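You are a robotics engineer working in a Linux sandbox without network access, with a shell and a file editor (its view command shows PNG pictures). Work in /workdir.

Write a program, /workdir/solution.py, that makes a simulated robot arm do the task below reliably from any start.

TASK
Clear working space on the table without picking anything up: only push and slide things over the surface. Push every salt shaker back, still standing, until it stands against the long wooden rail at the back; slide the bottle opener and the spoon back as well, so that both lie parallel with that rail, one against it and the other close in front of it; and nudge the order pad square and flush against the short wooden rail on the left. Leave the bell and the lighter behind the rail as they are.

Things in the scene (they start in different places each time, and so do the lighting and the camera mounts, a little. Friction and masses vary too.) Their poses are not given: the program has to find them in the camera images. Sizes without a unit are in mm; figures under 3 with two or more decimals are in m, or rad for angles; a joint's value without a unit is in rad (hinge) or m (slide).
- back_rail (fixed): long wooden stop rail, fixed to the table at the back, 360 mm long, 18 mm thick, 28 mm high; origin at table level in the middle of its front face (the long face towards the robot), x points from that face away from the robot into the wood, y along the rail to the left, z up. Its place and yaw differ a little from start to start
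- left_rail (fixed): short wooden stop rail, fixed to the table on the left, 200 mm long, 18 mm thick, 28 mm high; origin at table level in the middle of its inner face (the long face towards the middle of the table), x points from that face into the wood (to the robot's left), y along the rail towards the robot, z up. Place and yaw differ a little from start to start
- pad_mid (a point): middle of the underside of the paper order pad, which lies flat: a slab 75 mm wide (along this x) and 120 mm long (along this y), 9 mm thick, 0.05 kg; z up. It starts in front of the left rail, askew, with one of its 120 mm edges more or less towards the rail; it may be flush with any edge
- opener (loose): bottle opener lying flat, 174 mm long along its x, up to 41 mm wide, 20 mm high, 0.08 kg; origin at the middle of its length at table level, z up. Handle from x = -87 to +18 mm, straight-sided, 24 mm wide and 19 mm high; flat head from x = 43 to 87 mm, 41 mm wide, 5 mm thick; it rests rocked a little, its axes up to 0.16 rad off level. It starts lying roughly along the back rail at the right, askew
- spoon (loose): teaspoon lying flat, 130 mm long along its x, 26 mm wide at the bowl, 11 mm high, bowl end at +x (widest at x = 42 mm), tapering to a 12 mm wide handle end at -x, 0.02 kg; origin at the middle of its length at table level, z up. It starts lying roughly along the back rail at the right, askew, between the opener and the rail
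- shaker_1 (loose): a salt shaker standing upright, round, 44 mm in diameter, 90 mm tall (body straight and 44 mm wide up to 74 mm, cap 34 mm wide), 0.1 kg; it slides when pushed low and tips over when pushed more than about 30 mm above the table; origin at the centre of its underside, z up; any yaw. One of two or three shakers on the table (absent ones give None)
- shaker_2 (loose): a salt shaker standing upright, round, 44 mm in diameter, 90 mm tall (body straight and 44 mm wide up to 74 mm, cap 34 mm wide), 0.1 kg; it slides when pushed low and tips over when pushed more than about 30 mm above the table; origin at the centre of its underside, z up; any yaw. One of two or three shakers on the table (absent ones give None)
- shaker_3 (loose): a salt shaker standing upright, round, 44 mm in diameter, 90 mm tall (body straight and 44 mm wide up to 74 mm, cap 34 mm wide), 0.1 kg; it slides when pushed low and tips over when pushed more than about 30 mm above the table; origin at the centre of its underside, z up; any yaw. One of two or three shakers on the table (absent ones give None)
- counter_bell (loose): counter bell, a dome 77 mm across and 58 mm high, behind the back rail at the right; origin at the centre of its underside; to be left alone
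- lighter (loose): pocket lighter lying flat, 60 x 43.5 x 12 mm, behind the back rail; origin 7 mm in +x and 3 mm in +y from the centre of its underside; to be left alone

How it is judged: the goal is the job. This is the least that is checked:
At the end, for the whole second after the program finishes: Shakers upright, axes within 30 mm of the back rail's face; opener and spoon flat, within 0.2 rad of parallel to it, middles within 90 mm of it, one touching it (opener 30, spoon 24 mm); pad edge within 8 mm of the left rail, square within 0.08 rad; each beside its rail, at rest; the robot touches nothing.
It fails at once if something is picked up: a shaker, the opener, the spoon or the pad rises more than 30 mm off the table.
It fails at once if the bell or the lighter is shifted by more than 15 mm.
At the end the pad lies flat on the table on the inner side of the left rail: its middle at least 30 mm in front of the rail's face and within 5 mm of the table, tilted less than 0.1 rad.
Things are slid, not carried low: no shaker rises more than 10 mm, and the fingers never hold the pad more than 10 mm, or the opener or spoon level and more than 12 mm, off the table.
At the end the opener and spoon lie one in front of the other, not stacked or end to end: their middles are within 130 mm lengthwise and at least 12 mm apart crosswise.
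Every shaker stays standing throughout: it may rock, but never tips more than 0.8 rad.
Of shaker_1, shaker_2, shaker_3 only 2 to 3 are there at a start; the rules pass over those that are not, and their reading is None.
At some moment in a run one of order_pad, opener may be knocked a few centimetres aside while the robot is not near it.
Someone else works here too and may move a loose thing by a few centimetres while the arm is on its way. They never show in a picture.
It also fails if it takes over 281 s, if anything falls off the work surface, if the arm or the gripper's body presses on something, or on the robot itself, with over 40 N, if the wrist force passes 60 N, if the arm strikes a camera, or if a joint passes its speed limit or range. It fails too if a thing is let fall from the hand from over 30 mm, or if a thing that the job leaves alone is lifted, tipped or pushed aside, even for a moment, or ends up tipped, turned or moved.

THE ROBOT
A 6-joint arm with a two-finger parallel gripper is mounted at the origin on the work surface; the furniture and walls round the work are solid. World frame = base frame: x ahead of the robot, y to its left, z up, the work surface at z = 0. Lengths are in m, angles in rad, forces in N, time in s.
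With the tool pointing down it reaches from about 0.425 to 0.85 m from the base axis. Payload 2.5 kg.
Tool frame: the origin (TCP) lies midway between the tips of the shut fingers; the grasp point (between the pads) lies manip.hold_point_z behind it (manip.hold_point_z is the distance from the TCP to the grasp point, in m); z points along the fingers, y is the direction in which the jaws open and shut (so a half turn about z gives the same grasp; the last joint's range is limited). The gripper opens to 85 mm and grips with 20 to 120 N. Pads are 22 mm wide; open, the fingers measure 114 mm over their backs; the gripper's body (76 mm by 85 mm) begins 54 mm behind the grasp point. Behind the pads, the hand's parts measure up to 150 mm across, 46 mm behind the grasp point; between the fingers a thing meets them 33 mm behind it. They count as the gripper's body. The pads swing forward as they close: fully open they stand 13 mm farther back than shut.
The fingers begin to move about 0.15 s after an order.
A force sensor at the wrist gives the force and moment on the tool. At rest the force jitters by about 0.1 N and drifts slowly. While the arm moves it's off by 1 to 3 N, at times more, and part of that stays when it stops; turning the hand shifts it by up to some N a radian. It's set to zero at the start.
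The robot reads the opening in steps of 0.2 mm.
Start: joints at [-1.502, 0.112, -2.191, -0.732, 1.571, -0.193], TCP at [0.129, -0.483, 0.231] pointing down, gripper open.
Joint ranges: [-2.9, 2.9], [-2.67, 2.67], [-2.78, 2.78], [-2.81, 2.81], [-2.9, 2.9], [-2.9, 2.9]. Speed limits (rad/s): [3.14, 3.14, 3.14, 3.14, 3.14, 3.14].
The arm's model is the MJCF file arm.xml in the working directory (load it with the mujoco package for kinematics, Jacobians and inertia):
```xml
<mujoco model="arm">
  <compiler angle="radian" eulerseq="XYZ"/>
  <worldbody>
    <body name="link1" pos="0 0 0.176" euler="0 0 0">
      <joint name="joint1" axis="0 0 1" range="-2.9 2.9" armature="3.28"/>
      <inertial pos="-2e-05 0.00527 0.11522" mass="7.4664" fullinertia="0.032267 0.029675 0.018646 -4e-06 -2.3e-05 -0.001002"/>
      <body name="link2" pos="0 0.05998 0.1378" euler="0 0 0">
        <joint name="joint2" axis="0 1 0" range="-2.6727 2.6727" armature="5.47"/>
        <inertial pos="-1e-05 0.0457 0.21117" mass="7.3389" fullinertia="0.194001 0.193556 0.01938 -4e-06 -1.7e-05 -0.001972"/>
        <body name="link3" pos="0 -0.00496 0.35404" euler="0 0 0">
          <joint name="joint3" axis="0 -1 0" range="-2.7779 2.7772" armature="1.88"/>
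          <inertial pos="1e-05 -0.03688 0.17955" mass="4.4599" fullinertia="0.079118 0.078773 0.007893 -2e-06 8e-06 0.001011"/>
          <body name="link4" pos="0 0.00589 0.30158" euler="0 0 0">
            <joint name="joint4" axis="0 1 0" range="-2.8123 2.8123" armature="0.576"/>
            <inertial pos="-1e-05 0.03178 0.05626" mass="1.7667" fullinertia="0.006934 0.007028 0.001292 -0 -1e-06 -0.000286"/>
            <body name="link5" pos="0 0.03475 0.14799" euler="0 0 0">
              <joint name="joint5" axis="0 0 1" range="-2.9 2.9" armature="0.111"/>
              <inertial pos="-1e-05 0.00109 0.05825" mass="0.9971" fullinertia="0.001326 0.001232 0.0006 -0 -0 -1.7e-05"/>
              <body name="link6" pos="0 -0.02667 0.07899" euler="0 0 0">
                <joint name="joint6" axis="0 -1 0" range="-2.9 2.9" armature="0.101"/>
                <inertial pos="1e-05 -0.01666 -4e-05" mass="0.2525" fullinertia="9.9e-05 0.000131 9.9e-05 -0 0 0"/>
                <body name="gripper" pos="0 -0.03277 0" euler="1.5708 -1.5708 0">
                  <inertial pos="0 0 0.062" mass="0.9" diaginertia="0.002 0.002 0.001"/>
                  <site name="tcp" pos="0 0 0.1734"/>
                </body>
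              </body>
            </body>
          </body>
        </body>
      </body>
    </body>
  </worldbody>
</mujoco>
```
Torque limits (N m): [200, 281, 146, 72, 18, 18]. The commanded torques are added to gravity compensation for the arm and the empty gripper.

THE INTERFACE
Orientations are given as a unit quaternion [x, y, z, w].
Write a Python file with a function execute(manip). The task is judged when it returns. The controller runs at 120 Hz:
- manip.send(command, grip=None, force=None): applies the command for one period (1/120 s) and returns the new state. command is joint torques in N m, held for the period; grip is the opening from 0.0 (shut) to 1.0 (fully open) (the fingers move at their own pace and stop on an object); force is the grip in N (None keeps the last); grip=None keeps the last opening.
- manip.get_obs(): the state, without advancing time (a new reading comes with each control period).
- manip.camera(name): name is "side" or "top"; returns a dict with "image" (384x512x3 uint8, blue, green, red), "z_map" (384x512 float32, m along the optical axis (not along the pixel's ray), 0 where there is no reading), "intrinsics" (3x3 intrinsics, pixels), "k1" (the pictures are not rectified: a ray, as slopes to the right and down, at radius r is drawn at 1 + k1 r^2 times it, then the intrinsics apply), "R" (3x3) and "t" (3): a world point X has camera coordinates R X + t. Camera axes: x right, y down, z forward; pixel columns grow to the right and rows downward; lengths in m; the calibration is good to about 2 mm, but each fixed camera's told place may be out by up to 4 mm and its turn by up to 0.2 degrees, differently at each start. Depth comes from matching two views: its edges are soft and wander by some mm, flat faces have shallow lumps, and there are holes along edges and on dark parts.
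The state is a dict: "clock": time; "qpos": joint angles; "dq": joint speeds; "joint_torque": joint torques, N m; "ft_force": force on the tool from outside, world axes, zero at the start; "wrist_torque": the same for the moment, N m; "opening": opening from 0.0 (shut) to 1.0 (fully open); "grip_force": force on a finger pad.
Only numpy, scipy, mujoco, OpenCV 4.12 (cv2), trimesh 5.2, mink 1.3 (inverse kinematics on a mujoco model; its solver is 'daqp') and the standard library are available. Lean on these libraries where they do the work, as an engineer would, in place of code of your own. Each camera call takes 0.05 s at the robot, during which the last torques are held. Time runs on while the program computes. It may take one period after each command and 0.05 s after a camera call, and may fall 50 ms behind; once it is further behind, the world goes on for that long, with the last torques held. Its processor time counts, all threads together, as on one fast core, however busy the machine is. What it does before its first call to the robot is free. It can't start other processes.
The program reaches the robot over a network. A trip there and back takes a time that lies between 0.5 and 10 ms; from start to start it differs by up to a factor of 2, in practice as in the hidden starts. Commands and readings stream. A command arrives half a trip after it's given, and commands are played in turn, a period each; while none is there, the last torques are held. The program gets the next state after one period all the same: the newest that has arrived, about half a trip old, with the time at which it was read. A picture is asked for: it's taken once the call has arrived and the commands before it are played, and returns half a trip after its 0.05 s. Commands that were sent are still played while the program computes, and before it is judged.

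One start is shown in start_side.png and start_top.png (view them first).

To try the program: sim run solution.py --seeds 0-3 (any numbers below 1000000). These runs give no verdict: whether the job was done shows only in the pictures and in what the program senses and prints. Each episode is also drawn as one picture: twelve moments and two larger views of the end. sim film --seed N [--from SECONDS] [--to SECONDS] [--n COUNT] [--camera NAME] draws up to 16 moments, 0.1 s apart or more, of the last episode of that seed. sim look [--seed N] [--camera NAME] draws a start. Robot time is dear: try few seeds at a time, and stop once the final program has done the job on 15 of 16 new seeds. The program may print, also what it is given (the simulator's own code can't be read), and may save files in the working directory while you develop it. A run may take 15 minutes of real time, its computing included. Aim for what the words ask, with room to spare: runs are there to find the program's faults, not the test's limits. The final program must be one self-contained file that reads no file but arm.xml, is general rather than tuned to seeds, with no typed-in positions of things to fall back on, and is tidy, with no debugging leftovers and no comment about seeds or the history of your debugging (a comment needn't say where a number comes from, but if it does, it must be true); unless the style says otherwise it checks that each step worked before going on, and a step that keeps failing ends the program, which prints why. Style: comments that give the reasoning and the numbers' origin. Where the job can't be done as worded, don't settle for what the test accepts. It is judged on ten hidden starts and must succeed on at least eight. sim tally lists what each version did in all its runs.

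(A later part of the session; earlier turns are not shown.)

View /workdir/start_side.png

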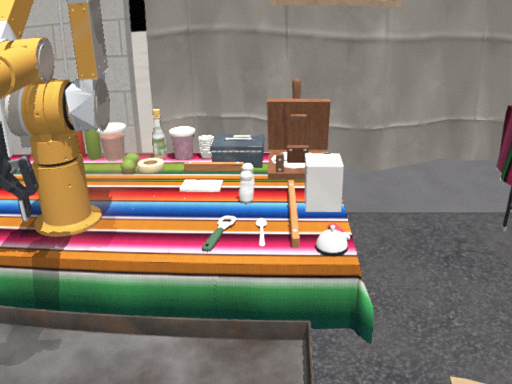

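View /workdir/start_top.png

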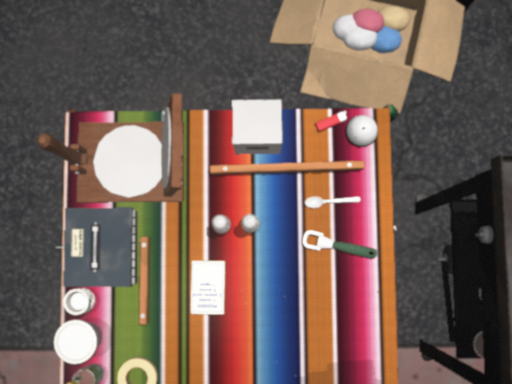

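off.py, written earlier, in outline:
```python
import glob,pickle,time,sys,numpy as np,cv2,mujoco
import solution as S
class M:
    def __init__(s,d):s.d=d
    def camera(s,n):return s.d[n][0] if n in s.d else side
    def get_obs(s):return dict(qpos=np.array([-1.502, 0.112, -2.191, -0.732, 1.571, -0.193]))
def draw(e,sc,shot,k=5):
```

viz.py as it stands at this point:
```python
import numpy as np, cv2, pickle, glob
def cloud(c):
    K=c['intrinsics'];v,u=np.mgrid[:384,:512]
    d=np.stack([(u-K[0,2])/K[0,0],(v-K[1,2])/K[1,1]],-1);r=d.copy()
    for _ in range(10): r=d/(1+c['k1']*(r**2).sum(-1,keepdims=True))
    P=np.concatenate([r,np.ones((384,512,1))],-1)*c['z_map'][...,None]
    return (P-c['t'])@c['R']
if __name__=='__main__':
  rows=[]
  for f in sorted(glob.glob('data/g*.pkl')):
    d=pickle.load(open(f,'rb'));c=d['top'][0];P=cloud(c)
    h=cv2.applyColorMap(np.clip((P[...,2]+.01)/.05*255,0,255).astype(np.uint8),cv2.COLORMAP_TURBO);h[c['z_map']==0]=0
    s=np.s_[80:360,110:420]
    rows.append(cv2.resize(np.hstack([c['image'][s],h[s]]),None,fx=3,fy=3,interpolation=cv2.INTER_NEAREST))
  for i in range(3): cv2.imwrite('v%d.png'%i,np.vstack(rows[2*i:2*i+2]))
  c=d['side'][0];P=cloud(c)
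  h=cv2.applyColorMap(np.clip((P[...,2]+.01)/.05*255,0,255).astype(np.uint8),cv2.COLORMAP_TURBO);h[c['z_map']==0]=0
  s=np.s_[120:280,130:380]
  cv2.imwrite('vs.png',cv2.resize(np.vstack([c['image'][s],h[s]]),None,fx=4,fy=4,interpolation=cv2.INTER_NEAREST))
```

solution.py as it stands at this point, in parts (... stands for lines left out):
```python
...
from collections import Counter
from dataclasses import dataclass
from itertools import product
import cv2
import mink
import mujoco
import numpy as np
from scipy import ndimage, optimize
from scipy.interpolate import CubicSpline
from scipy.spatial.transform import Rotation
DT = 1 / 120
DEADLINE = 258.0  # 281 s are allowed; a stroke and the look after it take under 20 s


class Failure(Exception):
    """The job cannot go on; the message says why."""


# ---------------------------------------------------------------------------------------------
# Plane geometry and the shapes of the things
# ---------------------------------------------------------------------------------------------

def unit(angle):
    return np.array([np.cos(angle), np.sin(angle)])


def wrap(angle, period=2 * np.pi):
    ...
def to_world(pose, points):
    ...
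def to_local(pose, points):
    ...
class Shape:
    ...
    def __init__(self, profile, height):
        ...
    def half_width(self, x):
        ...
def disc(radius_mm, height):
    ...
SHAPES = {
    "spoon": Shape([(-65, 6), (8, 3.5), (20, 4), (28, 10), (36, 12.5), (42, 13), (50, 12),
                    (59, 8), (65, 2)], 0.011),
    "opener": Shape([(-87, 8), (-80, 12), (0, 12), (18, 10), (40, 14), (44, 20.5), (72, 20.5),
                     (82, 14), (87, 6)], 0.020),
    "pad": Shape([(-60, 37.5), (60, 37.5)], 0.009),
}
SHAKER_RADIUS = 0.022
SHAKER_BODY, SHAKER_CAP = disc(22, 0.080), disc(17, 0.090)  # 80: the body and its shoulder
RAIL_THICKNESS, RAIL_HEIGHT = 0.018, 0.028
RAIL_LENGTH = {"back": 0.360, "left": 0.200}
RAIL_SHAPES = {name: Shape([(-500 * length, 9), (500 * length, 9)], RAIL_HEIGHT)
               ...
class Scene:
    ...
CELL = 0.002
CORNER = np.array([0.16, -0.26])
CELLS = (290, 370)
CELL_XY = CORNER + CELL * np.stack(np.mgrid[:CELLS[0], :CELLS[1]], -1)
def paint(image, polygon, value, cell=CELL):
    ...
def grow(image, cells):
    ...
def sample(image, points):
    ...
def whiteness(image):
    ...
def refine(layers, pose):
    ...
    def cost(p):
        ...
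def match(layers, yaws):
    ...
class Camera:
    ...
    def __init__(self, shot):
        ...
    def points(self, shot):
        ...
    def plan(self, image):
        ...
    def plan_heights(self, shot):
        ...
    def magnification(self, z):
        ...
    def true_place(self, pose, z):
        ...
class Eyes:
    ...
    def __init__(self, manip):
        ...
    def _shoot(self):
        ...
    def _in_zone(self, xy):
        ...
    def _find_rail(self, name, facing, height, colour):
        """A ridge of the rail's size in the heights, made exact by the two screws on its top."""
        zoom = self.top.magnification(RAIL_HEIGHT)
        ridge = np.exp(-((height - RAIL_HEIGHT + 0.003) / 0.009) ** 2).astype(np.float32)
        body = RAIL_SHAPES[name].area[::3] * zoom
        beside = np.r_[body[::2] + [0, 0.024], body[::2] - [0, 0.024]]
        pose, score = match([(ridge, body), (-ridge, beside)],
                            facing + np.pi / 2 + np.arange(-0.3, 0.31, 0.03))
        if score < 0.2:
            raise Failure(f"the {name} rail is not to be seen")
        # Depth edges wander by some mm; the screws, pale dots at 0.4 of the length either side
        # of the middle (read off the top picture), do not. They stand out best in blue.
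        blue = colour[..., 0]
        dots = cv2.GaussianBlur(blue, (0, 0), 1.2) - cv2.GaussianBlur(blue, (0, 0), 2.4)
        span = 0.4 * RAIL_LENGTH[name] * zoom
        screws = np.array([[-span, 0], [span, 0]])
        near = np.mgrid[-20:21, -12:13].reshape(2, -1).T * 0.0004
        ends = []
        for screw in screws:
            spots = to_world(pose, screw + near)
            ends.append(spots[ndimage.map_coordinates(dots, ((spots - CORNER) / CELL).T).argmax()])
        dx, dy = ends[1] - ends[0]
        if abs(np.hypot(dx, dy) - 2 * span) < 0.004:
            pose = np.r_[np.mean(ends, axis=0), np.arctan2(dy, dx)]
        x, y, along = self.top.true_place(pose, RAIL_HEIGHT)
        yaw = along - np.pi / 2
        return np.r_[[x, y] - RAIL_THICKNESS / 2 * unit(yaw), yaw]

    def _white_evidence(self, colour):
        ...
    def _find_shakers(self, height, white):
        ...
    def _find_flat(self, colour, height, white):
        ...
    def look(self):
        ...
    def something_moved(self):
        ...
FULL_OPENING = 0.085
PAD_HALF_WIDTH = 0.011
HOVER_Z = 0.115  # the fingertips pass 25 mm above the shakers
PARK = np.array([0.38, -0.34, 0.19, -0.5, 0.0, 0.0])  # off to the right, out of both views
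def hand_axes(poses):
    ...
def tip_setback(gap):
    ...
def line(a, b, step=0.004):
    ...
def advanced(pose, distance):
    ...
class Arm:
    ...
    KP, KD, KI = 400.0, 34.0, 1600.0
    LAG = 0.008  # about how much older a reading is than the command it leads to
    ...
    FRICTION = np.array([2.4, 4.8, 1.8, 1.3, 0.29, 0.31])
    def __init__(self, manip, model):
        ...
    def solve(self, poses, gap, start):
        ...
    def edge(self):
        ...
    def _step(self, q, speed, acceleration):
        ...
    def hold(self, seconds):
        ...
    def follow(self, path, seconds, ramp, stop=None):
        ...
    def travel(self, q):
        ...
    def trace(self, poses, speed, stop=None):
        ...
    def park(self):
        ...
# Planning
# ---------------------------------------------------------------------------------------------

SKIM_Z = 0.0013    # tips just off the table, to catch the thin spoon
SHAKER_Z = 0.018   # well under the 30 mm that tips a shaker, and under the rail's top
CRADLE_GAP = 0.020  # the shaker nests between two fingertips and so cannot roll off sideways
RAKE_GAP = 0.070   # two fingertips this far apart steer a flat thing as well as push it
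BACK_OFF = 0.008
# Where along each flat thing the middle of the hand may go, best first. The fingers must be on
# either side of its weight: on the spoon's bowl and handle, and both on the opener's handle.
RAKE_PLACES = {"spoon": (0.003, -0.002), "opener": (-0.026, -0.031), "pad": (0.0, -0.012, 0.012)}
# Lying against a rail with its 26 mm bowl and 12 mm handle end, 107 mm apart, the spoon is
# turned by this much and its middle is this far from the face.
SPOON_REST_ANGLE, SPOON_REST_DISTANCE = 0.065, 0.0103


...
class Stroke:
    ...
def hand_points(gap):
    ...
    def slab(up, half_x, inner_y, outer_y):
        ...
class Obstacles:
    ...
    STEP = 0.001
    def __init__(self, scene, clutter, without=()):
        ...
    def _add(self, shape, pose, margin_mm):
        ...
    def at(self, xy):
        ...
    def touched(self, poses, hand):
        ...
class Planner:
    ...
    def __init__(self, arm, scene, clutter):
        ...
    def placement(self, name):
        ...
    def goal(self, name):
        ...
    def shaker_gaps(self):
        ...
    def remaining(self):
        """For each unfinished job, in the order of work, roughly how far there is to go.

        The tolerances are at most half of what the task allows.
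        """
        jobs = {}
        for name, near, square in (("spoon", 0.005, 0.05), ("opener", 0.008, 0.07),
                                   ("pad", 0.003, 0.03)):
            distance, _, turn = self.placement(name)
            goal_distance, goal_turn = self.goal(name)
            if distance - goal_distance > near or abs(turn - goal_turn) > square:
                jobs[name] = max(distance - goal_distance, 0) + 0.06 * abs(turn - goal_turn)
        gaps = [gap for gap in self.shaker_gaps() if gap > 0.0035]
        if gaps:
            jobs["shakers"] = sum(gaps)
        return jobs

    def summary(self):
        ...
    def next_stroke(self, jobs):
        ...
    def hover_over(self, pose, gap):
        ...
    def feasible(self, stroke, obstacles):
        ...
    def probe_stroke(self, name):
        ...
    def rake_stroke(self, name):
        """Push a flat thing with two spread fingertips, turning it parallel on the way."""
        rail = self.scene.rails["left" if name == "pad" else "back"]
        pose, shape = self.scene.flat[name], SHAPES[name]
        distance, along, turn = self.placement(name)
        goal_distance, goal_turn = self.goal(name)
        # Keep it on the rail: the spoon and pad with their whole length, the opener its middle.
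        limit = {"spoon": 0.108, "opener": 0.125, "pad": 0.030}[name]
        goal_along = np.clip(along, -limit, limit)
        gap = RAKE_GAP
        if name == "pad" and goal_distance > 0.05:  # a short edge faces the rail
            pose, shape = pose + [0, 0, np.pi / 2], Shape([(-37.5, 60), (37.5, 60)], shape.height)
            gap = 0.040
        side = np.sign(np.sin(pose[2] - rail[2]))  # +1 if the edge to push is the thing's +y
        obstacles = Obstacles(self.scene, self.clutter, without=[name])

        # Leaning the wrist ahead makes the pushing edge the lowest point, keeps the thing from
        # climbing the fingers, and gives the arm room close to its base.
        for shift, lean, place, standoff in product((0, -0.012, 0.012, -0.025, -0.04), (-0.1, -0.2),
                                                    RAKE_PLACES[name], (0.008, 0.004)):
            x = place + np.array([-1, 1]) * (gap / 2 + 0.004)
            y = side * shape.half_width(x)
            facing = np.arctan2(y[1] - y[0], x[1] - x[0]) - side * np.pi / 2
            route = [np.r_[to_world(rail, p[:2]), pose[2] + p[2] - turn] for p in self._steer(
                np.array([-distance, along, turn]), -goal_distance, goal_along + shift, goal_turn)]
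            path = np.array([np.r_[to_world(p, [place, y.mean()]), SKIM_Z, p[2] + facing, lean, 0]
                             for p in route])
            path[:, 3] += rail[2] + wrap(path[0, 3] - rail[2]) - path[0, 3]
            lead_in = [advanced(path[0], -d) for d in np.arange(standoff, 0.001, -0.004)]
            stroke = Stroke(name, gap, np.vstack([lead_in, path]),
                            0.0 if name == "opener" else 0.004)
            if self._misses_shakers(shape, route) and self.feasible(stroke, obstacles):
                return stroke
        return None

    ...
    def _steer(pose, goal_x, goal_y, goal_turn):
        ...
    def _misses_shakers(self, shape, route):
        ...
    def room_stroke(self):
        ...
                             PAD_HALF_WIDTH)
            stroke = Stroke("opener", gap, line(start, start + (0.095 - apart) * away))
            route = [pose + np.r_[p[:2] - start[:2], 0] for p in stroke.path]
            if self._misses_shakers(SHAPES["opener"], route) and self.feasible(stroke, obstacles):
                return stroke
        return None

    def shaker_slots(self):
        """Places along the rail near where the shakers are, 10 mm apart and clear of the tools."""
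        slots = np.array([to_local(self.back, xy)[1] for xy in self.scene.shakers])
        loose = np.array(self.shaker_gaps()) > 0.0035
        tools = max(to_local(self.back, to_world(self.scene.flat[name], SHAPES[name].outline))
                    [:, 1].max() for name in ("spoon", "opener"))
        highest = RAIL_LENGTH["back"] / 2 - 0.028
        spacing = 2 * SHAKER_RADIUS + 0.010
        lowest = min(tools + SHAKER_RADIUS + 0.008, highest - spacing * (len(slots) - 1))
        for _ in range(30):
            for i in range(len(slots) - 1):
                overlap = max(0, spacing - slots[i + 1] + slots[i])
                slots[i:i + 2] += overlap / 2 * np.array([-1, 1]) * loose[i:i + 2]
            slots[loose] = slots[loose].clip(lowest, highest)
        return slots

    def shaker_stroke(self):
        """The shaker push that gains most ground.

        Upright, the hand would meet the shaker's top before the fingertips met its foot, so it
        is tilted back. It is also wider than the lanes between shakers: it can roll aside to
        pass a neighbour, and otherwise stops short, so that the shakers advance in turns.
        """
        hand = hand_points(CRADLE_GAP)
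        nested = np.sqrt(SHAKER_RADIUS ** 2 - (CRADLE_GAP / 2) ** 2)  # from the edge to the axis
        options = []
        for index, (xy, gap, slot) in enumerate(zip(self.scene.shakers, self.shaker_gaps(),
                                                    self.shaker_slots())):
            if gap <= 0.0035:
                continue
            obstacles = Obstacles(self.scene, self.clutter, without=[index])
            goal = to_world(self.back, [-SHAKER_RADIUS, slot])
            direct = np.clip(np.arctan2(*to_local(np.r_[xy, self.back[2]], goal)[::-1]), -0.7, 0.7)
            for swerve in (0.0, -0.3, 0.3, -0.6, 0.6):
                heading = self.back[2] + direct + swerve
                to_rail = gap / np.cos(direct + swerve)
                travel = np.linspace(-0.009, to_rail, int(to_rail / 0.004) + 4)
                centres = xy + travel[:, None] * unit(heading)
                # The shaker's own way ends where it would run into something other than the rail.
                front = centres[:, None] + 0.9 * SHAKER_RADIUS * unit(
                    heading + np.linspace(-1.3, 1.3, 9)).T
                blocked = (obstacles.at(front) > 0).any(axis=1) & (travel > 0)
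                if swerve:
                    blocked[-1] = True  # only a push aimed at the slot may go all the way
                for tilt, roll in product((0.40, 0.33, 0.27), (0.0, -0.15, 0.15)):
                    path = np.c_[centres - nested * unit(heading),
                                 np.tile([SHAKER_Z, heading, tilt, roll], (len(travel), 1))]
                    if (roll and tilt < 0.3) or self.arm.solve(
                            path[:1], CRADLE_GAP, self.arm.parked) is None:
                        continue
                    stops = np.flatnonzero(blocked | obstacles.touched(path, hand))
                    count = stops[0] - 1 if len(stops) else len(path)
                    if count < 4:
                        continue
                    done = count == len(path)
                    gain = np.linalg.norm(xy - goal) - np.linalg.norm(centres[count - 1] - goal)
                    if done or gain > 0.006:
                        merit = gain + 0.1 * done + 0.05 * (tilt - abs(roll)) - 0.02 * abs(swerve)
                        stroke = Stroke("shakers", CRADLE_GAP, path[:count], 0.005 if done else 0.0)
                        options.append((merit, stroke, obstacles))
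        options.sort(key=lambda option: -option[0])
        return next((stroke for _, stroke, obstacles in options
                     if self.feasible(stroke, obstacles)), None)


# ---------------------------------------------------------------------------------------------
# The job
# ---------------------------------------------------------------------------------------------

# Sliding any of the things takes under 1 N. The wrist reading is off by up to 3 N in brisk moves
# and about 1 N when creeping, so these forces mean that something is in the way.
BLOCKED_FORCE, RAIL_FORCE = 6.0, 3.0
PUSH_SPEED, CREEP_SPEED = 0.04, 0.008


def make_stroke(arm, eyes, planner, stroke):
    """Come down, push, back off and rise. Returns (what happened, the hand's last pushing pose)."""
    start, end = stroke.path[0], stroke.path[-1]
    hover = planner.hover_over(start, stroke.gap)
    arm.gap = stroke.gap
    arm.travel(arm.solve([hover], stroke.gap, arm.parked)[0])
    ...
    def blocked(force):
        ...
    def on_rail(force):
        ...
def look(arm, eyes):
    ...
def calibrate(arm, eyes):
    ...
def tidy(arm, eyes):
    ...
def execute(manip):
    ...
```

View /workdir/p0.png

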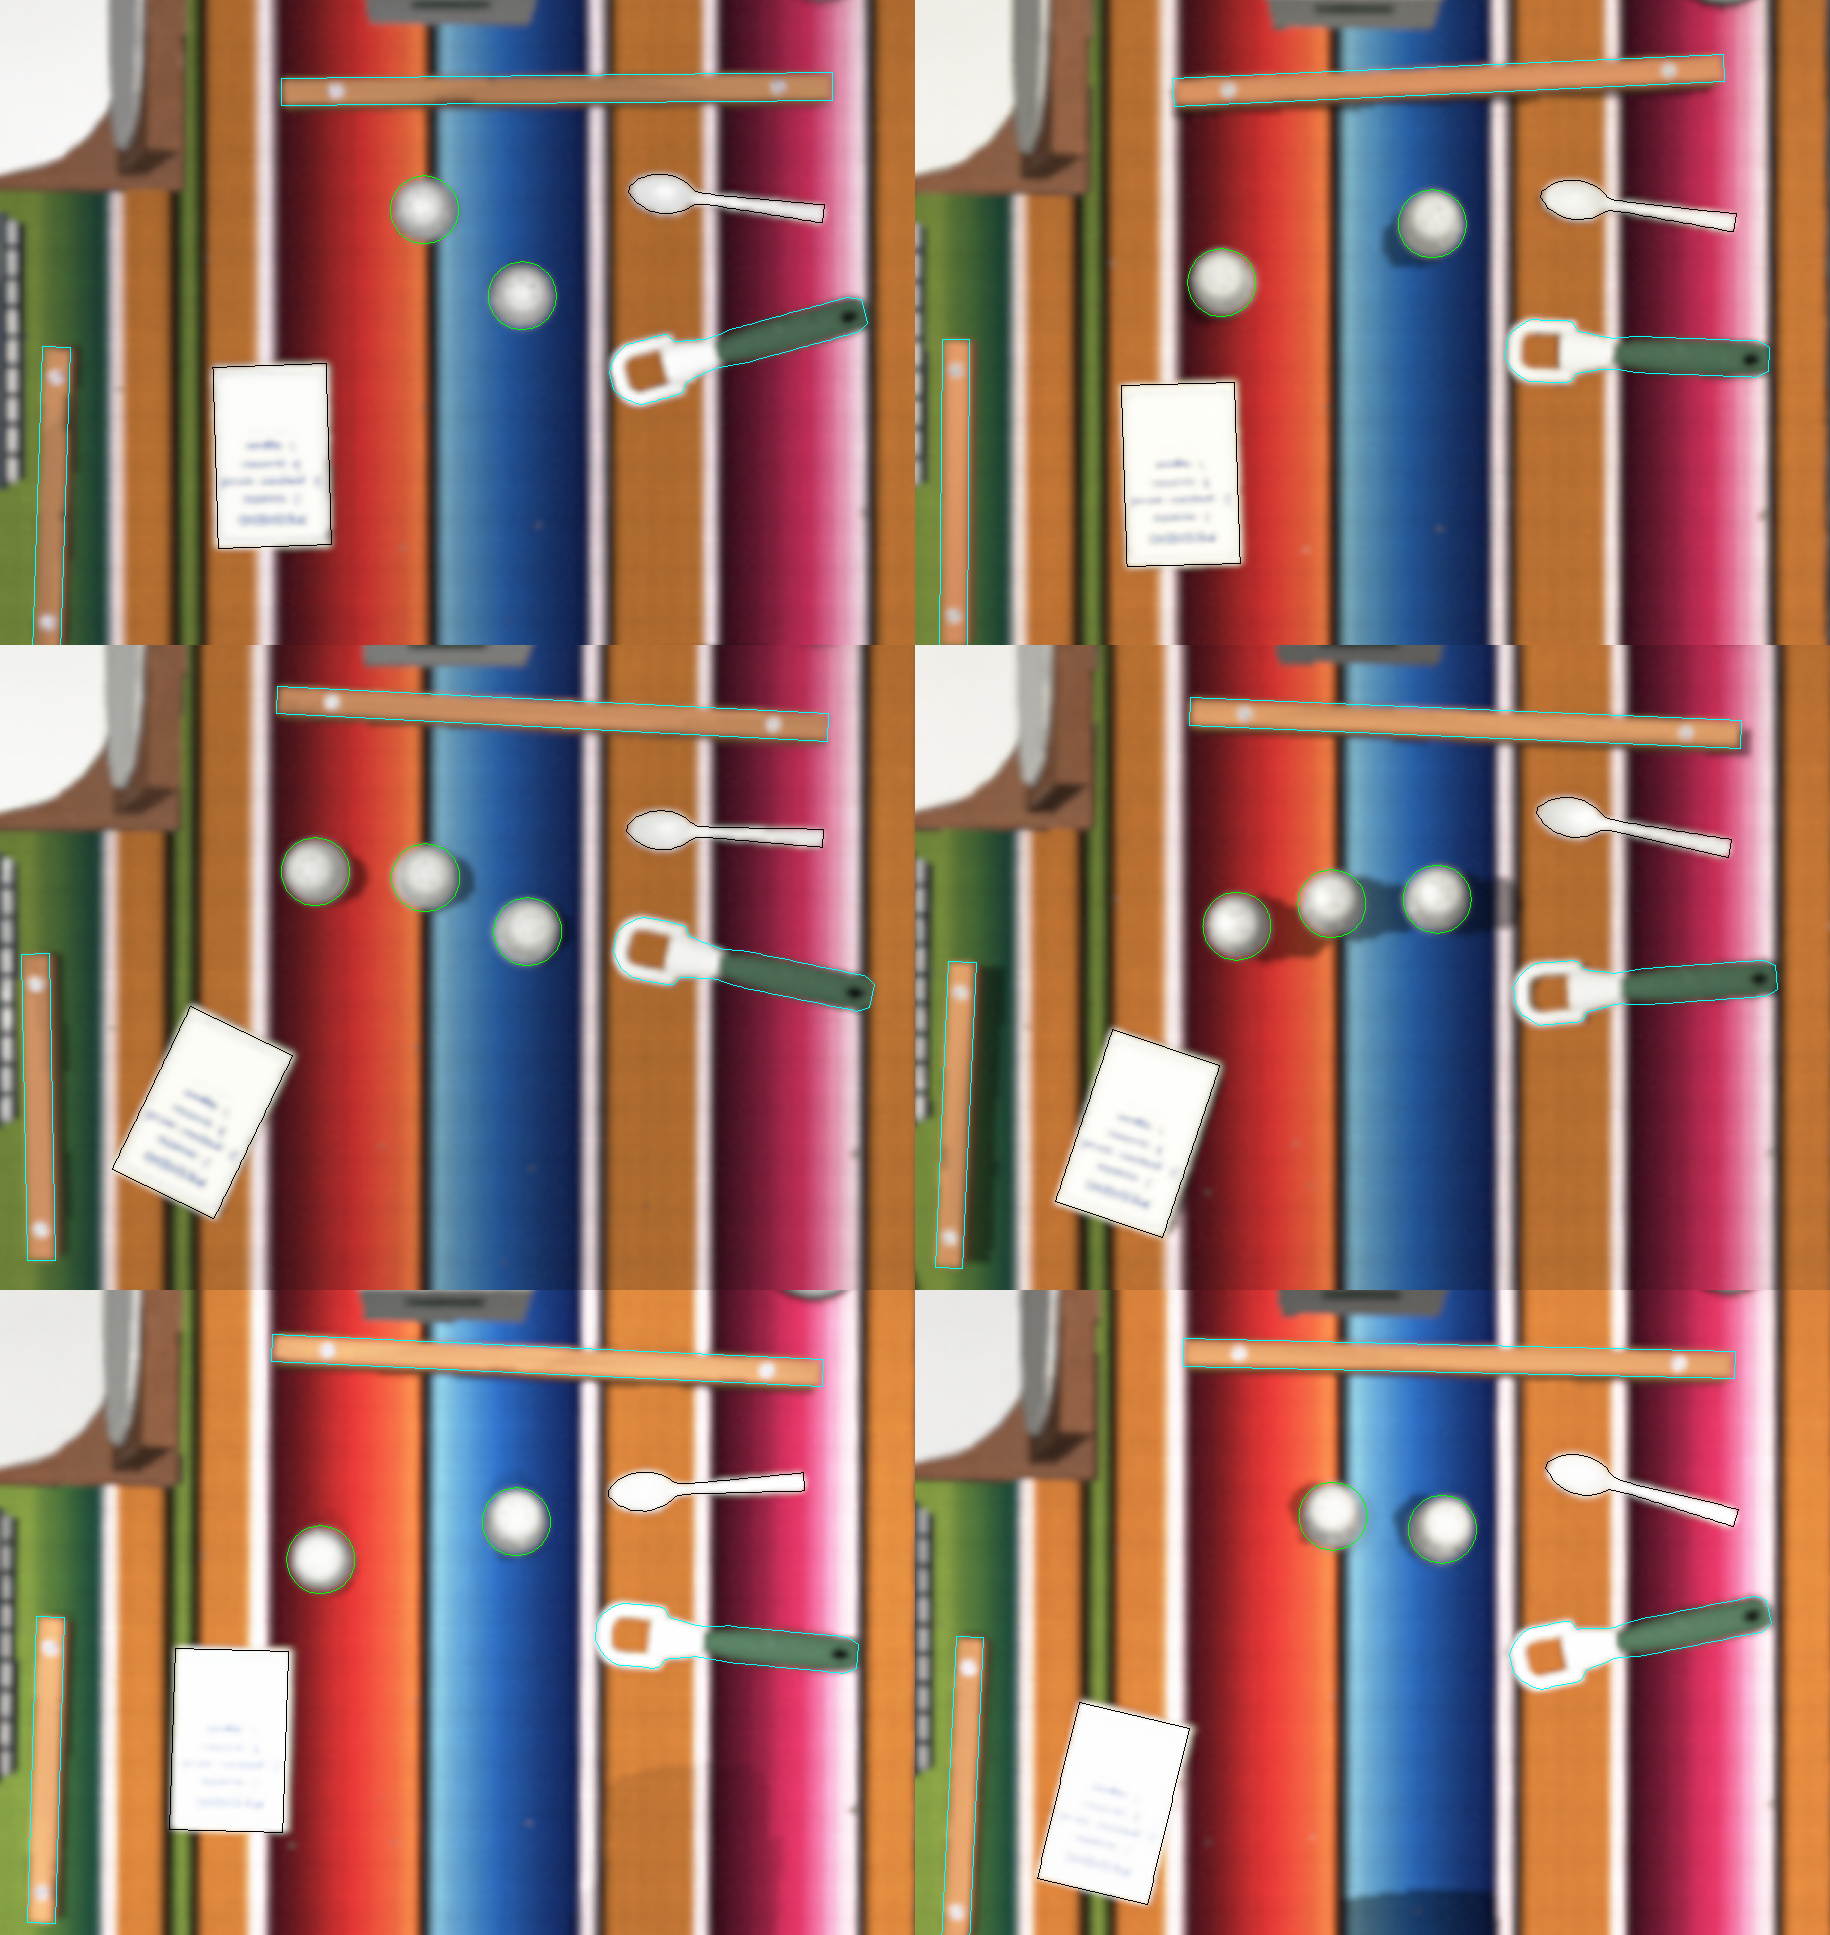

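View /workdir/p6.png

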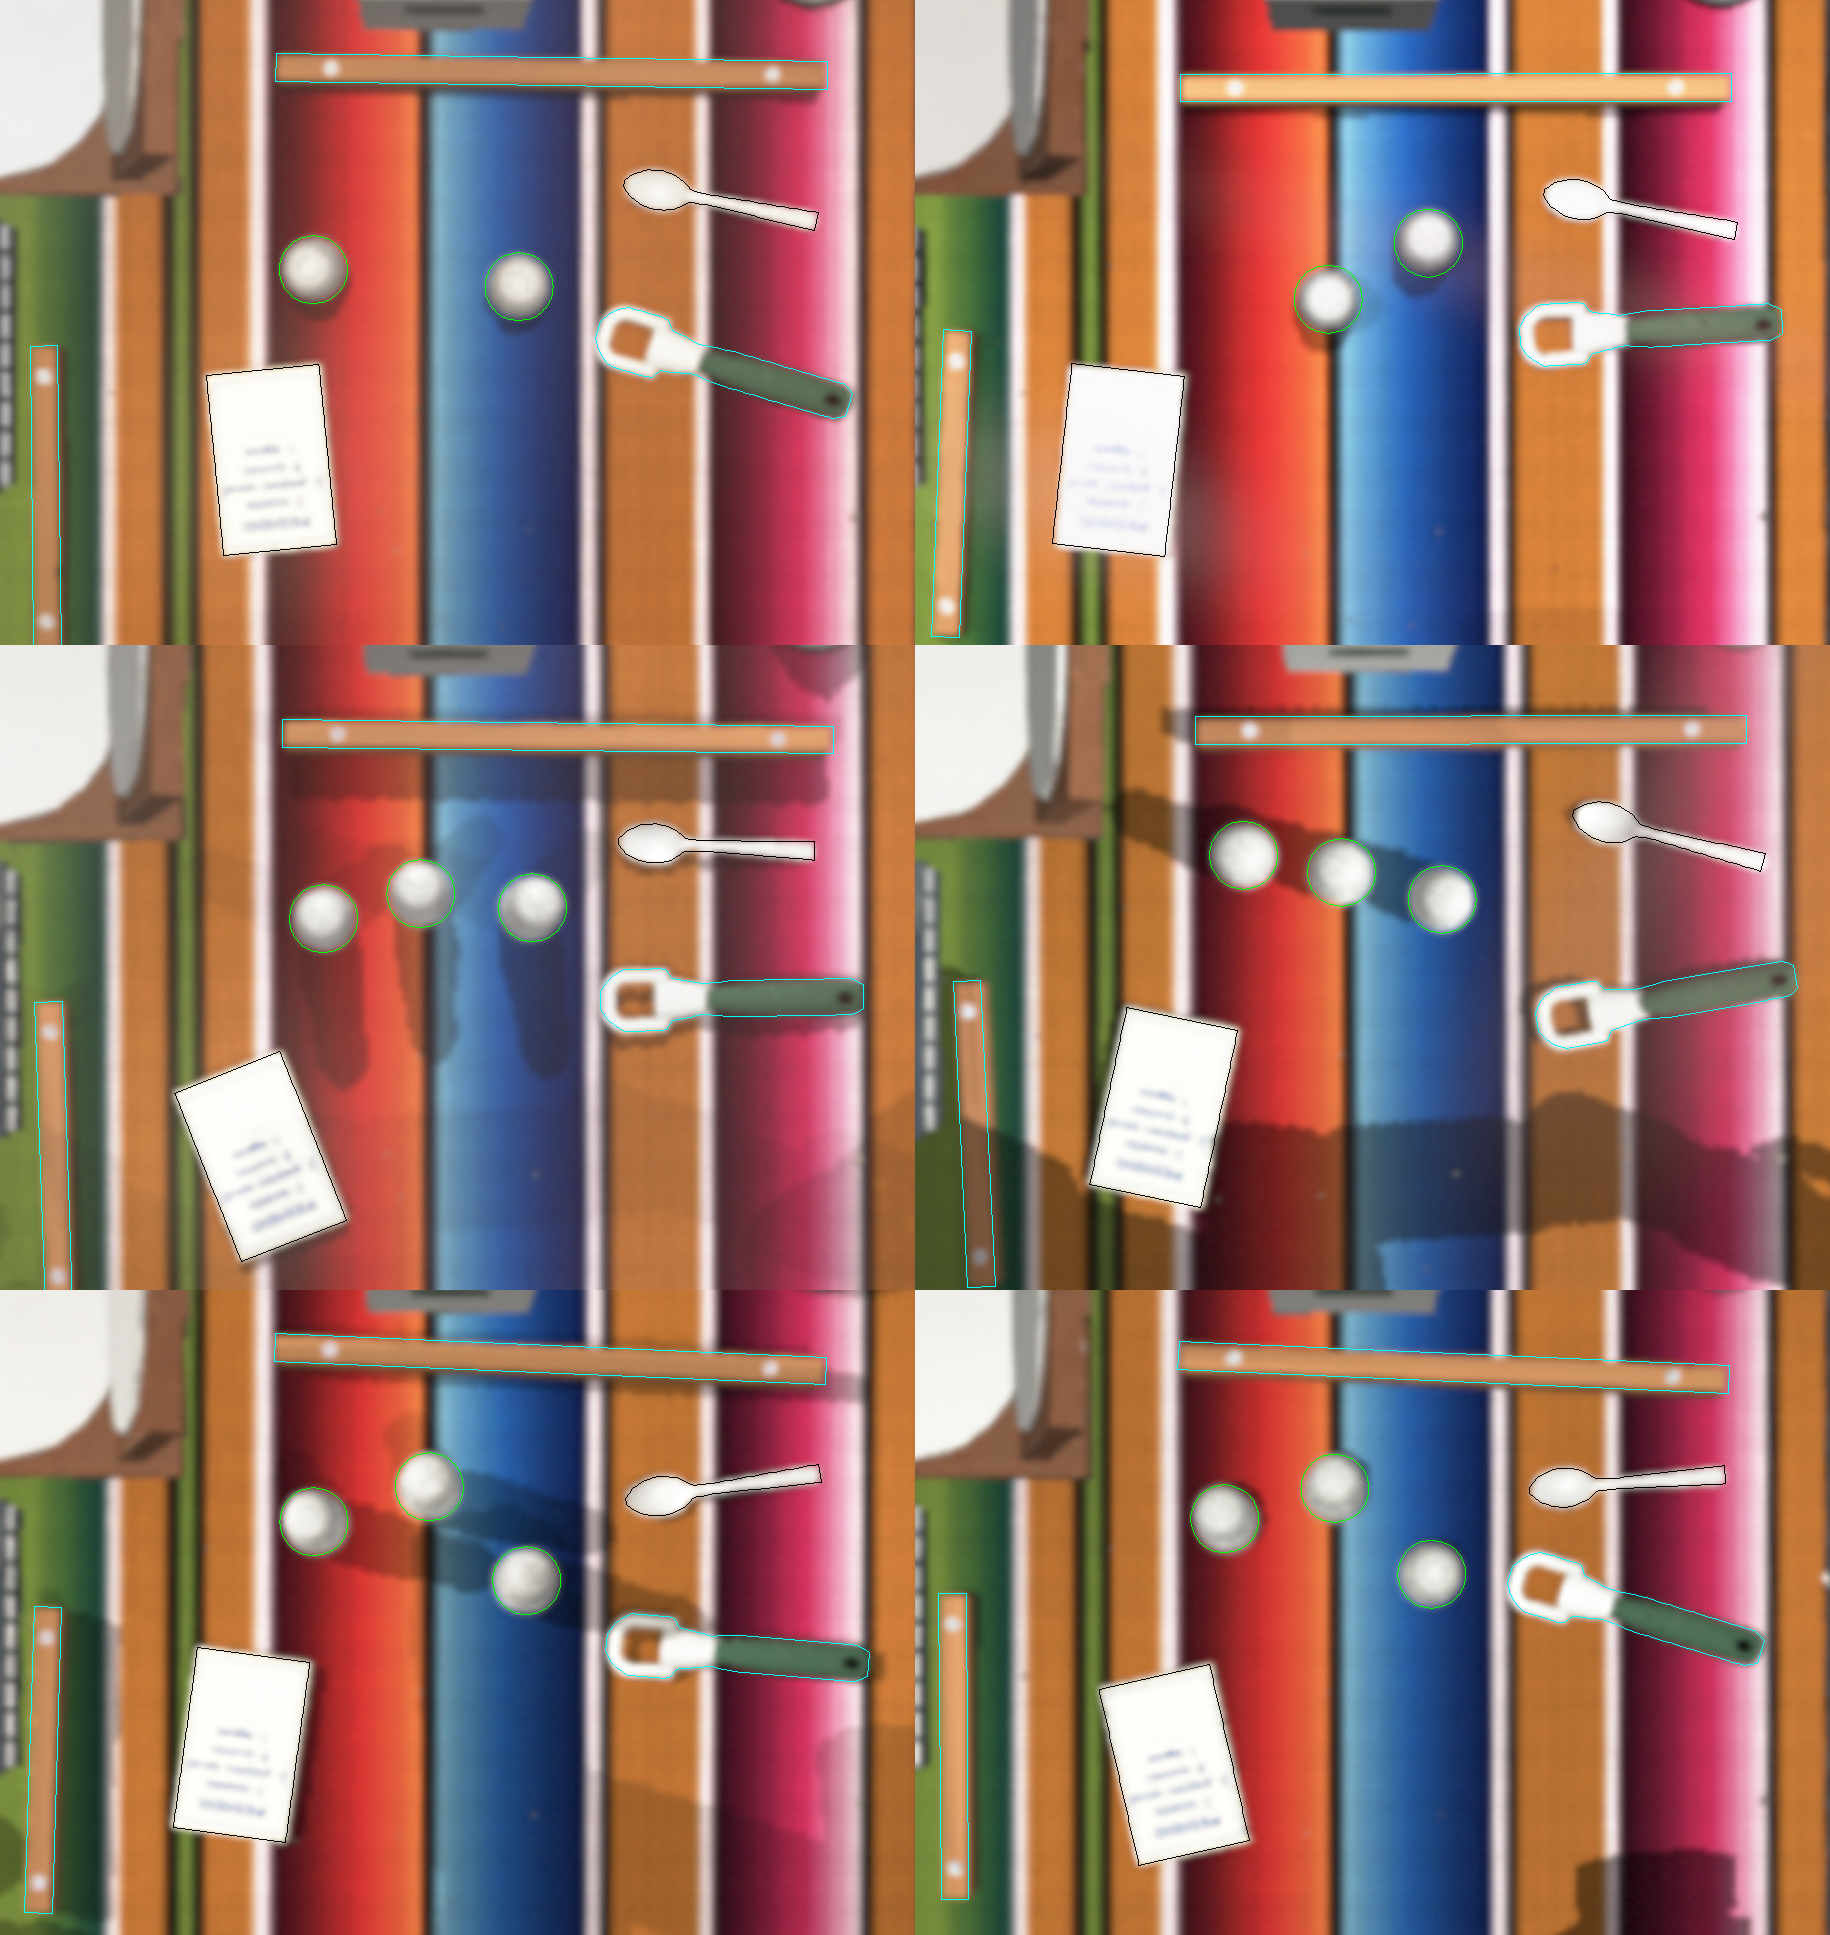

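```bash
cd /workdir; sed -i 's|        yaw = along - np.pi / 2|        yaw = wrap(along - np.pi / 2)|' solution.py
cat > tail.py <<'E'

_execute = execute
def execute(manip):
    import pickle, os, traceback
    log, shots = [], []
    class W:
        def get_obs(s): return manip.get_obs()
        def send(s, *a, **k):
            o = manip.send(*a, **k); log.append(np.r_[o['clock'], o['qpos'], o['ft_force'], o['opening'], s.arm.target if hasattr(s,'arm') else o['qpos']]); return o
        def camera(s, n):
            c = manip.camera(n); shots.append((log[-1][0] if log else 0, n, c)); return c
    w = W(); init = Arm.__init__
    def i2(self, *a): init(self, *a); w.arm = self
    Arm.__init__ = i2
    try: _execute(w)
    except Exception: print(traceback.format_exc())
    f = 'data/r%d_%d.pkl' % (len(os.listdir('data')), os.getpid()); print(f)
    pickle.dump((np.array(log), shots), open(f, 'wb'))
E
cat solution.py tail.py > dev.py; time sim run dev.py --seeds 2
```

```text
seed 2: stopped at 161.54 s: the program stopped with an error, or used up its computing time (161.54 s, 17.82 s of it while the program computed)
  peaks (forces smoothed over 0.04 s; joint_speed as a share of its limit): {'wrist_N': 4.65, 'joint_speed': 0.43}; upsets: ['order_pad was moved 19 mm at 14.2 s', 'opener knocked at 55.0 s']
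  printed:
    Traceback (most recent call last):
      File "/workdir/dev.py", line 973, in execute
        pickle.dump((np.array(log), shots), open(f, 'wb'))
        ~~~~~~~~~~~^^^^^^^^^^^^^^^^^^^^^^^^^^^^^^^^^^^^^^^
    OSError: [Errno 27] File too large
     10.3 s  back rail: met the rail
     15.4 s  left rail: something was moved
     27.9 s  left rail: met the rail
    camera error -3.5, -1.0 mm
     30.6 s  spoon 53.9 mm, -115 along, -0.153 rad; opener 158.6 mm, -127 along, +0.111 rad; pad 116.4 mm, -9 along, -0.281 rad; shakers 107.5 (+14), 113.3 (+82), 130.0 (+143)
     40.1 s  spoon: met the rail
     41.5 s  spoon 10.3 mm, -107 along, +0.067 rad; opener 158.5 mm, -127 along, +0.114 rad; pad 116.6 mm, -9 along, -0.271 rad; shakers 107.5 (+14), 113.3 (+82), 130.0 (+143)
     51.4 s  opener: pushed
     52.7 s  spoon 10.3 mm, -107 along, +0.067 rad; opener 51.1 mm, -124 along, +0.026 rad; pad 116.9 mm, -9 along, -0.277 rad; shakers 107.5 (+14), 113.5 (+82), 130.2 (+143)
     55.9 s  pad: something was moved
     58.2 s  spoon 10.3 mm, -107 along, +0.067 rad; opener 85.7 mm, -94 along, +0.077 rad; pad 116.6 mm, -9 along, -0.276 rad; shakers 107.2 (+13), 113.3 (+82), 130.2 (+143)
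     66.5 s  opener: pushed
     67.8 s  spoon 10.3 mm, -107 along, +0.067 rad; opener 51.6 mm, -92 along, +0.042 rad; pad 116.9 mm, -9 along, -0.276 rad; shakers 107.5 (+14), 113.3 (+82), 130.2 (+143)
     79.2 s  pad: met the rail
     81.6 s  spoon 10.3 mm, -107 along, +0.067 rad; opener 51.9 mm, -92 along, +0.032 rad; pad 37.4 mm, -8 along, +0.003 rad; shakers 107.5 (+14), 113.4 (+82), 130.2 (+143)
     91.1 s  shakers: pushed
     93.1 s  spoon 10.3 mm, -107 along, +0.067 rad; opener 51.8 mm, -93 along, +0.033 rad; pad 37.4 mm, -8 along, +0.003 rad; shakers 63.5 (+18), 113.3 (+82), 130.2 (+143)
    103.7 s  shakers: met the rail
    105.5 s  spoon 10.3 mm, -107 along, +0.067 rad; opener 51.9 mm, -92 along, +0.033 rad; pad 37.3 mm, -8 along, +0.007 rad; shakers 21.2 (+22), 113.3 (+82), 130.0 (+143)
    114.6 s  shakers: pushed
    116.8 s  spoon 10.3 mm, -107 along, +0.067 rad; opener 51.6 mm, -92 along, +0.042 rad; pad 37.1 mm, -8 along, +0.002 rad; shakers 21.1 (+23), 112.6 (+82), 97.3 (+133)
    125.6 s  shakers: pushed
    128.0 s  spoon 10.3 mm, -107 along, +0.067 rad; opener 51.9 mm, -92 along, +0.033 rad; pad 37.5 mm, -8 along, +0.005 rad; shakers 21.2 (+23), 97.3 (+81), 97.3 (+133)
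    136.6 s  shakers: pushed
    138.7 s  spoon 10.3 mm, -107 along, +0.067 rad; opener 51.6 mm, -92 along, +0.042 rad; pad 37.5 mm, -8 along, +0.002 rad; shakers 21.2 (+23), 96.9 (+81), 83.1 (+129)
    147.3 s  shakers: pushed
    149.6 s  spoon 10.3 mm, -107 along, +0.067 rad; opener 51.9 mm, -92 along, +0.033 rad; pad 37.1 mm, -8 along, +0.004 rad; shakers 21.2 (+23), 85.5 (+80), 83.1 (+129)
    157.9 s  shakers: pushed
    160.0 s  spoon 10.3 mm, -107 along, +0.066 rad; opener 52.0 mm, -92 along, +0.033 rad; pad 37.2 mm, -8 along, +0.004 rad; shakers 21.2 (+23), 85.3 (+80), 72.4 (+126)
    stopped: no safe stroke for: shakers
    data/r13_1462.pkl
seed 2 drawn, picture: /workdir/pics/film_14_2.png
1 run

real	2m35.486s
user	0m0.022s
sys	0m0.004s
```

```bash
cd /workdir; rm -f data/r13*; python - <<'E'
s=open('solution.py').read()
a=s.index('    def shaker_slots(self):');b=s.index('# ---------------------------------------------------------------------------------------------\n# The job')
s=s[:a]+'''    def shaker_slots(self):
        """Places along the rail near where the shakers are, well apart and clear of the tools."""
        slots = np.array([to_local(self.back, xy)[1] for xy in self.scene.shakers])
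        loose = np.array(self.shaker_gaps()) > SHAKER_TOLERANCE
        tools = max(to_local(self.back, to_world(self.scene.flat[name], SHAPES[name].outline))
                    [:, 1].max() for name in ("spoon", "opener"))
        highest = RAIL_LENGTH["back"] / 2 - SHAKER_RADIUS
        lowest = tools + SHAKER_RADIUS + 0.006
        spacing = np.clip((highest - lowest) / (len(slots) - 1), 0.052, 0.064)
        lowest = min(lowest, highest - spacing * (len(slots) - 1))
        for _ in range(30):
            for i in range(len(slots) - 1):
                overlap = max(0, spacing - slots[i + 1] + slots[i])
                slots[i:i + 2] += overlap / 2 * np.array([-1, 1]) * loose[i:i + 2]
            slots[loose] = slots[loose].clip(lowest, highest)
        return slots

    def shaker_stroke(self):
        """The shaker push that gains most ground, aimed straight at its slot if any such does."""
        jobs = [(index, slot, Obstacles(self.scene, self.clutter, without=[index]))
                for index, (gap, slot) in enumerate(zip(self.shaker_gaps(), self.shaker_slots()))
                if gap > SHAKER_TOLERANCE]
        for swerves in ((0.0,), (-0.25, 0.25), (-0.5, 0.5, -0.8, 0.8)):
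            options = [(merit, stroke, obstacles) for index, slot, obstacles in jobs
                       for swerve in swerves
                       for merit, stroke in self._shaker_pushes(index, slot, swerve, obstacles)]
            for _, stroke, obstacles in sorted(options, key=lambda option: -option[0]):
                if self.feasible(stroke, obstacles):
                    return stroke
        return None

    def _shaker_pushes(self, index, slot, swerve, obstacles):
        """Yield (merit, stroke) for each way of holding the hand, pushing as far as is clear.

        Upright, the hand would meet the shaker's top before the fingertips met its foot, so it
        is tilted: the links, 8.5 mm proud of the pads 38 mm up, clear it from 0.22 rad on, and
        from 0.28 rad if the hand is rolled. It is also wider than the lanes between shakers, so
        it rolls aside to pass a neighbour or else stops short, and the shakers advance in turns.
        """
        xy, gap = self.scene.shakers[index], self.shaker_gaps()[index]
        goal = to_world(self.back, [-SHAKER_RADIUS, slot])
        direct = np.arctan2(slot - to_local(self.back, xy)[1], gap)
        course = np.clip(np.clip(direct, -0.7, 0.7) + swerve, -1.2, 1.2)
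        heading, to_rail = self.back[2] + course, gap / np.cos(course)
        travel = np.linspace(-0.009, to_rail, int(to_rail / 0.004) + 4)
        centres = xy + travel[:, None] * unit(heading)

        # The shaker's own way ends where it would run into something, or leave the rail's length.
        front = centres[:, None] + 0.016 * unit(heading + np.linspace(-1.3, 1.3, 9)).T
        blocked = (obstacles.at(front) > 0).any(axis=1) & (travel > 0)
        for other in np.delete(self.scene.shakers, index, axis=0):
            least = min(2 * SHAKER_RADIUS + 0.006, np.linalg.norm(xy - other) - 0.0005)
            blocked |= (np.linalg.norm(centres - other, axis=1) < least) & (travel > 0)
        blocked[-1] |= abs(to_local(self.back, centres[-1])[1]) > RAIL_LENGTH["back"] / 2 - 0.012

        hand = hand_points(CRADLE_GAP)
        nested = np.sqrt(SHAKER_RADIUS ** 2 - (CRADLE_GAP / 2) ** 2)  # from the edge to the axis
        for tilt, roll in [*product((0.42, 0.33), (0.0, 0.18, -0.18, 0.35, -0.35)), (0.26, 0.0)]:
            path = np.c_[centres - nested * unit(heading),
                         np.tile([SHAKER_Z, heading, tilt, roll], (len(travel), 1))]
            if self.arm.solve(path[:1], CRADLE_GAP, self.arm.parked) is None:
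                continue
            stops = np.flatnonzero(blocked | obstacles.touched(path, hand))
            count = stops[0] if len(stops) else len(path)
            if count == len(path):
                gain, overtravel = 0.2 - abs(to_local(self.back, centres[-1])[1] - slot), 0.005
            else:
                left = np.linalg.norm(centres[:count] - goal, axis=1)
                count = left.argmin() + 1 if count else 0
                gain, overtravel = np.linalg.norm(xy - goal) - left.min(initial=np.inf), 0.0
            if count > 3 and gain > 0.006:
                yield (gain + 0.03 * (tilt - abs(roll)),
                       Stroke("shakers", CRADLE_GAP, path[:count], overtravel))


'''+s[b:]
s=s.replace("if gap > 0.0035]","if gap > SHAKER_TOLERANCE]").replace("BACK_OFF = 0.008\n","BACK_OFF = 0.008\nSHAKER_TOLERANCE = 0.0035  # the gap to the rail that still counts as against it\n")
s=s.replace('''        goal_along = np.clip(along, -limit, limit)
''','''        goal_along = along
        if name != "pad":  # and leave the shakers their lanes
            lane = to_local(self.back, self.scene.shakers[0])[1] - SHAKER_RADIUS - 0.008
            goal_along = min(along, lane - shape.x[-1])
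        goal_along = np.clip(goal_along, -limit, limit)
''')
open('solution.py','w').write(s)
t=open('tail.py').read()
t=t.replace("shots.append((log[-1][0] if log else 0, n, c))","shots.append((log[-1][0] if log else 0, n, dict(c, z_map=(c['z_map'].clip(0,6)*1e4).astype('u2'))) if len(shots)<70 or n=='top' and len(shots)<90 else None)")
open('tail.py','w').write(t)
E
cat > mc.py <<'E'
import sys,copy,time
from off import *
from multiprocessing import Pool
fs=sorted(glob.glob('data/g*.pkl'))
cache={}
def base(i):
    if i not in cache:
        m=M(pickle.load(open(fs[i],'rb')));e=S.Eyes(m);cache[i]=(e.clutter,e.look(),S.Arm(m,mujoco.MjModel.from_xml_path('arm.xml')))
    return cache[i]
def pts(sc):
    d={n:S.to_world(p,S.SHAPES[n].area[::7]) for n,p in sc.flat.items()}
    d.update({i:p+S.SHAKER_BODY.area[::7] for i,p in enumerate(sc.shakers)});return d
def valid(sc,k):
    from scipy.spatial import cKDTree
    d=pts(sc)
    return all(cKDTree(d[k]).query(v)[0].min()>.003 for n,v in d.items() if n!=k) and all(S.to_local(r,d[k])[:,0].max()<0.001 for r in sc.rails.values())
def move(sc,k,rng,lo,hi):
    for _ in range(30):
        s=copy.deepcopy(sc);v=S.unit(rng.uniform(0,6.3))*rng.uniform(lo,hi)
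        if isinstance(k,str):s.flat[k]=s.flat[k]+np.r_[v,rng.normal()*.15]
        else:s.shakers[k]=s.shakers[k]+v
        if valid(s,k):s.shakers.sort(key=lambda p:p[1]);return s
    return sc
def run(seed,verbose=False):
    cv2.setNumThreads(1)
    rng=np.random.default_rng(seed);cl,sc,arm=base(seed%len(fs));sc=copy.deepcopy(sc);b=sc.rails['back']
    lanes=[.016,.081,.148]
    if rng.random()<.4:lanes.pop(rng.integers(3))
    sc.shakers=[S.to_world(b,[0,l+rng.uniform(-.007,.007)]) for l in lanes]
    sc.shakers=[p-S.unit(b[2])*(p[0]-rng.uniform(.458,.53)) for p in sc.shakers]
    k=[0,1,len(lanes)-1,'spoon','opener','pad',None][rng.integers(7)]
    if k is not None:sc=move(sc,k,rng,.015,.04)
    kn=['opener','pad'][rng.integers(2)];kt=rng.integers(0,6);tm=0
    for n in range(20):
        if n==kt:sc=move(sc,kn,rng,.025,.05)
        p=S.Planner(arm,sc,cl);j=p.remaining()
        if verbose:print(p.summary())
        if not j:return seed,n,'ok',tm
        t=time.process_time()
        try:s=p.next_stroke(j)
        except S.Failure as f:return seed,n,str(f)+' | '+p.summary(),tm
        tm=max(tm,time.process_time()-t)
        if verbose:print('   ',s.thing,s.path[0],s.path[-1],s.overtravel)
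        e=s.path[-1]
        if s.thing=='shakers':
            st=s.path[0];i=np.argmin([np.linalg.norm(st[:2]+.0286*S.unit(st[3])-q) for q in sc.shakers])
            sc.shakers[i]=e[:2]+.0196*S.unit(e[3]);sc.shakers.sort(key=lambda p:p[1])
        else:
            q=sc.flat[s.thing];i=0
            if s.gap>.035:i=2 if np.linalg.norm(s.path[2,:2]-s.path[0,:2]-.008*S.unit(s.path[0,3]))<1e-5 else 1
            st=s.path[i];loc=S.to_local(st[[0,1,3]],q[:2]);sc.flat[s.thing]=np.r_[S.to_world(e[[0,1,3]],loc),q[2]+e[3]-st[3]]
    return seed,20,'loop | '+p.summary(),tm
if __name__=='__main__':
    if len(sys.argv)==2:print(run(int(sys.argv[1]),True))
    else:
        R=Pool(4).map(run,range(int(sys.argv[1]),int(sys.argv[2])),chunksize=4)
        print(np.bincount([r[1] for r in R if r[2]=='ok']),max(r[3] for r in R))
        for r in R:
            if r[2]!='ok' or r[1]>11:print(r[:3])
E
export OMP_NUM_THREADS=1 OPENBLAS_NUM_THREADS=1; time python mc.py 0 240
```

```text
[ 0  0  0  0  0 32 53 67 51 18 10  2  1  1  1  0  0  1] 0.9997980179999999
(20, 4, 'no safe stroke for: pad | spoon 10.3 mm, -84 along, +0.065 rad; opener 50.5 mm, -119 along, +0.000 rad; pad 148.4 mm, +28 along, +0.247 rad; shakers 22.0 (+76), 22.0 (+148)')
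(60, 4, 'no safe stroke for: opener, shakers | spoon 10.3 mm, -108 along, +0.065 rad; opener 68.1 mm, -82 along, +0.036 rad; pad 37.5 mm, -30 along, +0.000 rad; shakers 27.5 (+2), 22.0 (+155)')
(63, 14, 'ok')
(76, 13, 'ok')
(79, 17, 'ok')
(152, 4, 'no safe stroke for: pad | spoon 10.3 mm, -107 along, +0.065 rad; opener 50.5 mm, -119 along, +0.000 rad; pad 163.1 mm, +34 along, +0.367 rad; shakers 22.0 (+10), 22.0 (+136)')
(226, 12, 'ok')

real	0m43.440s
user	2m46.224s
sys	0m1.873s
```

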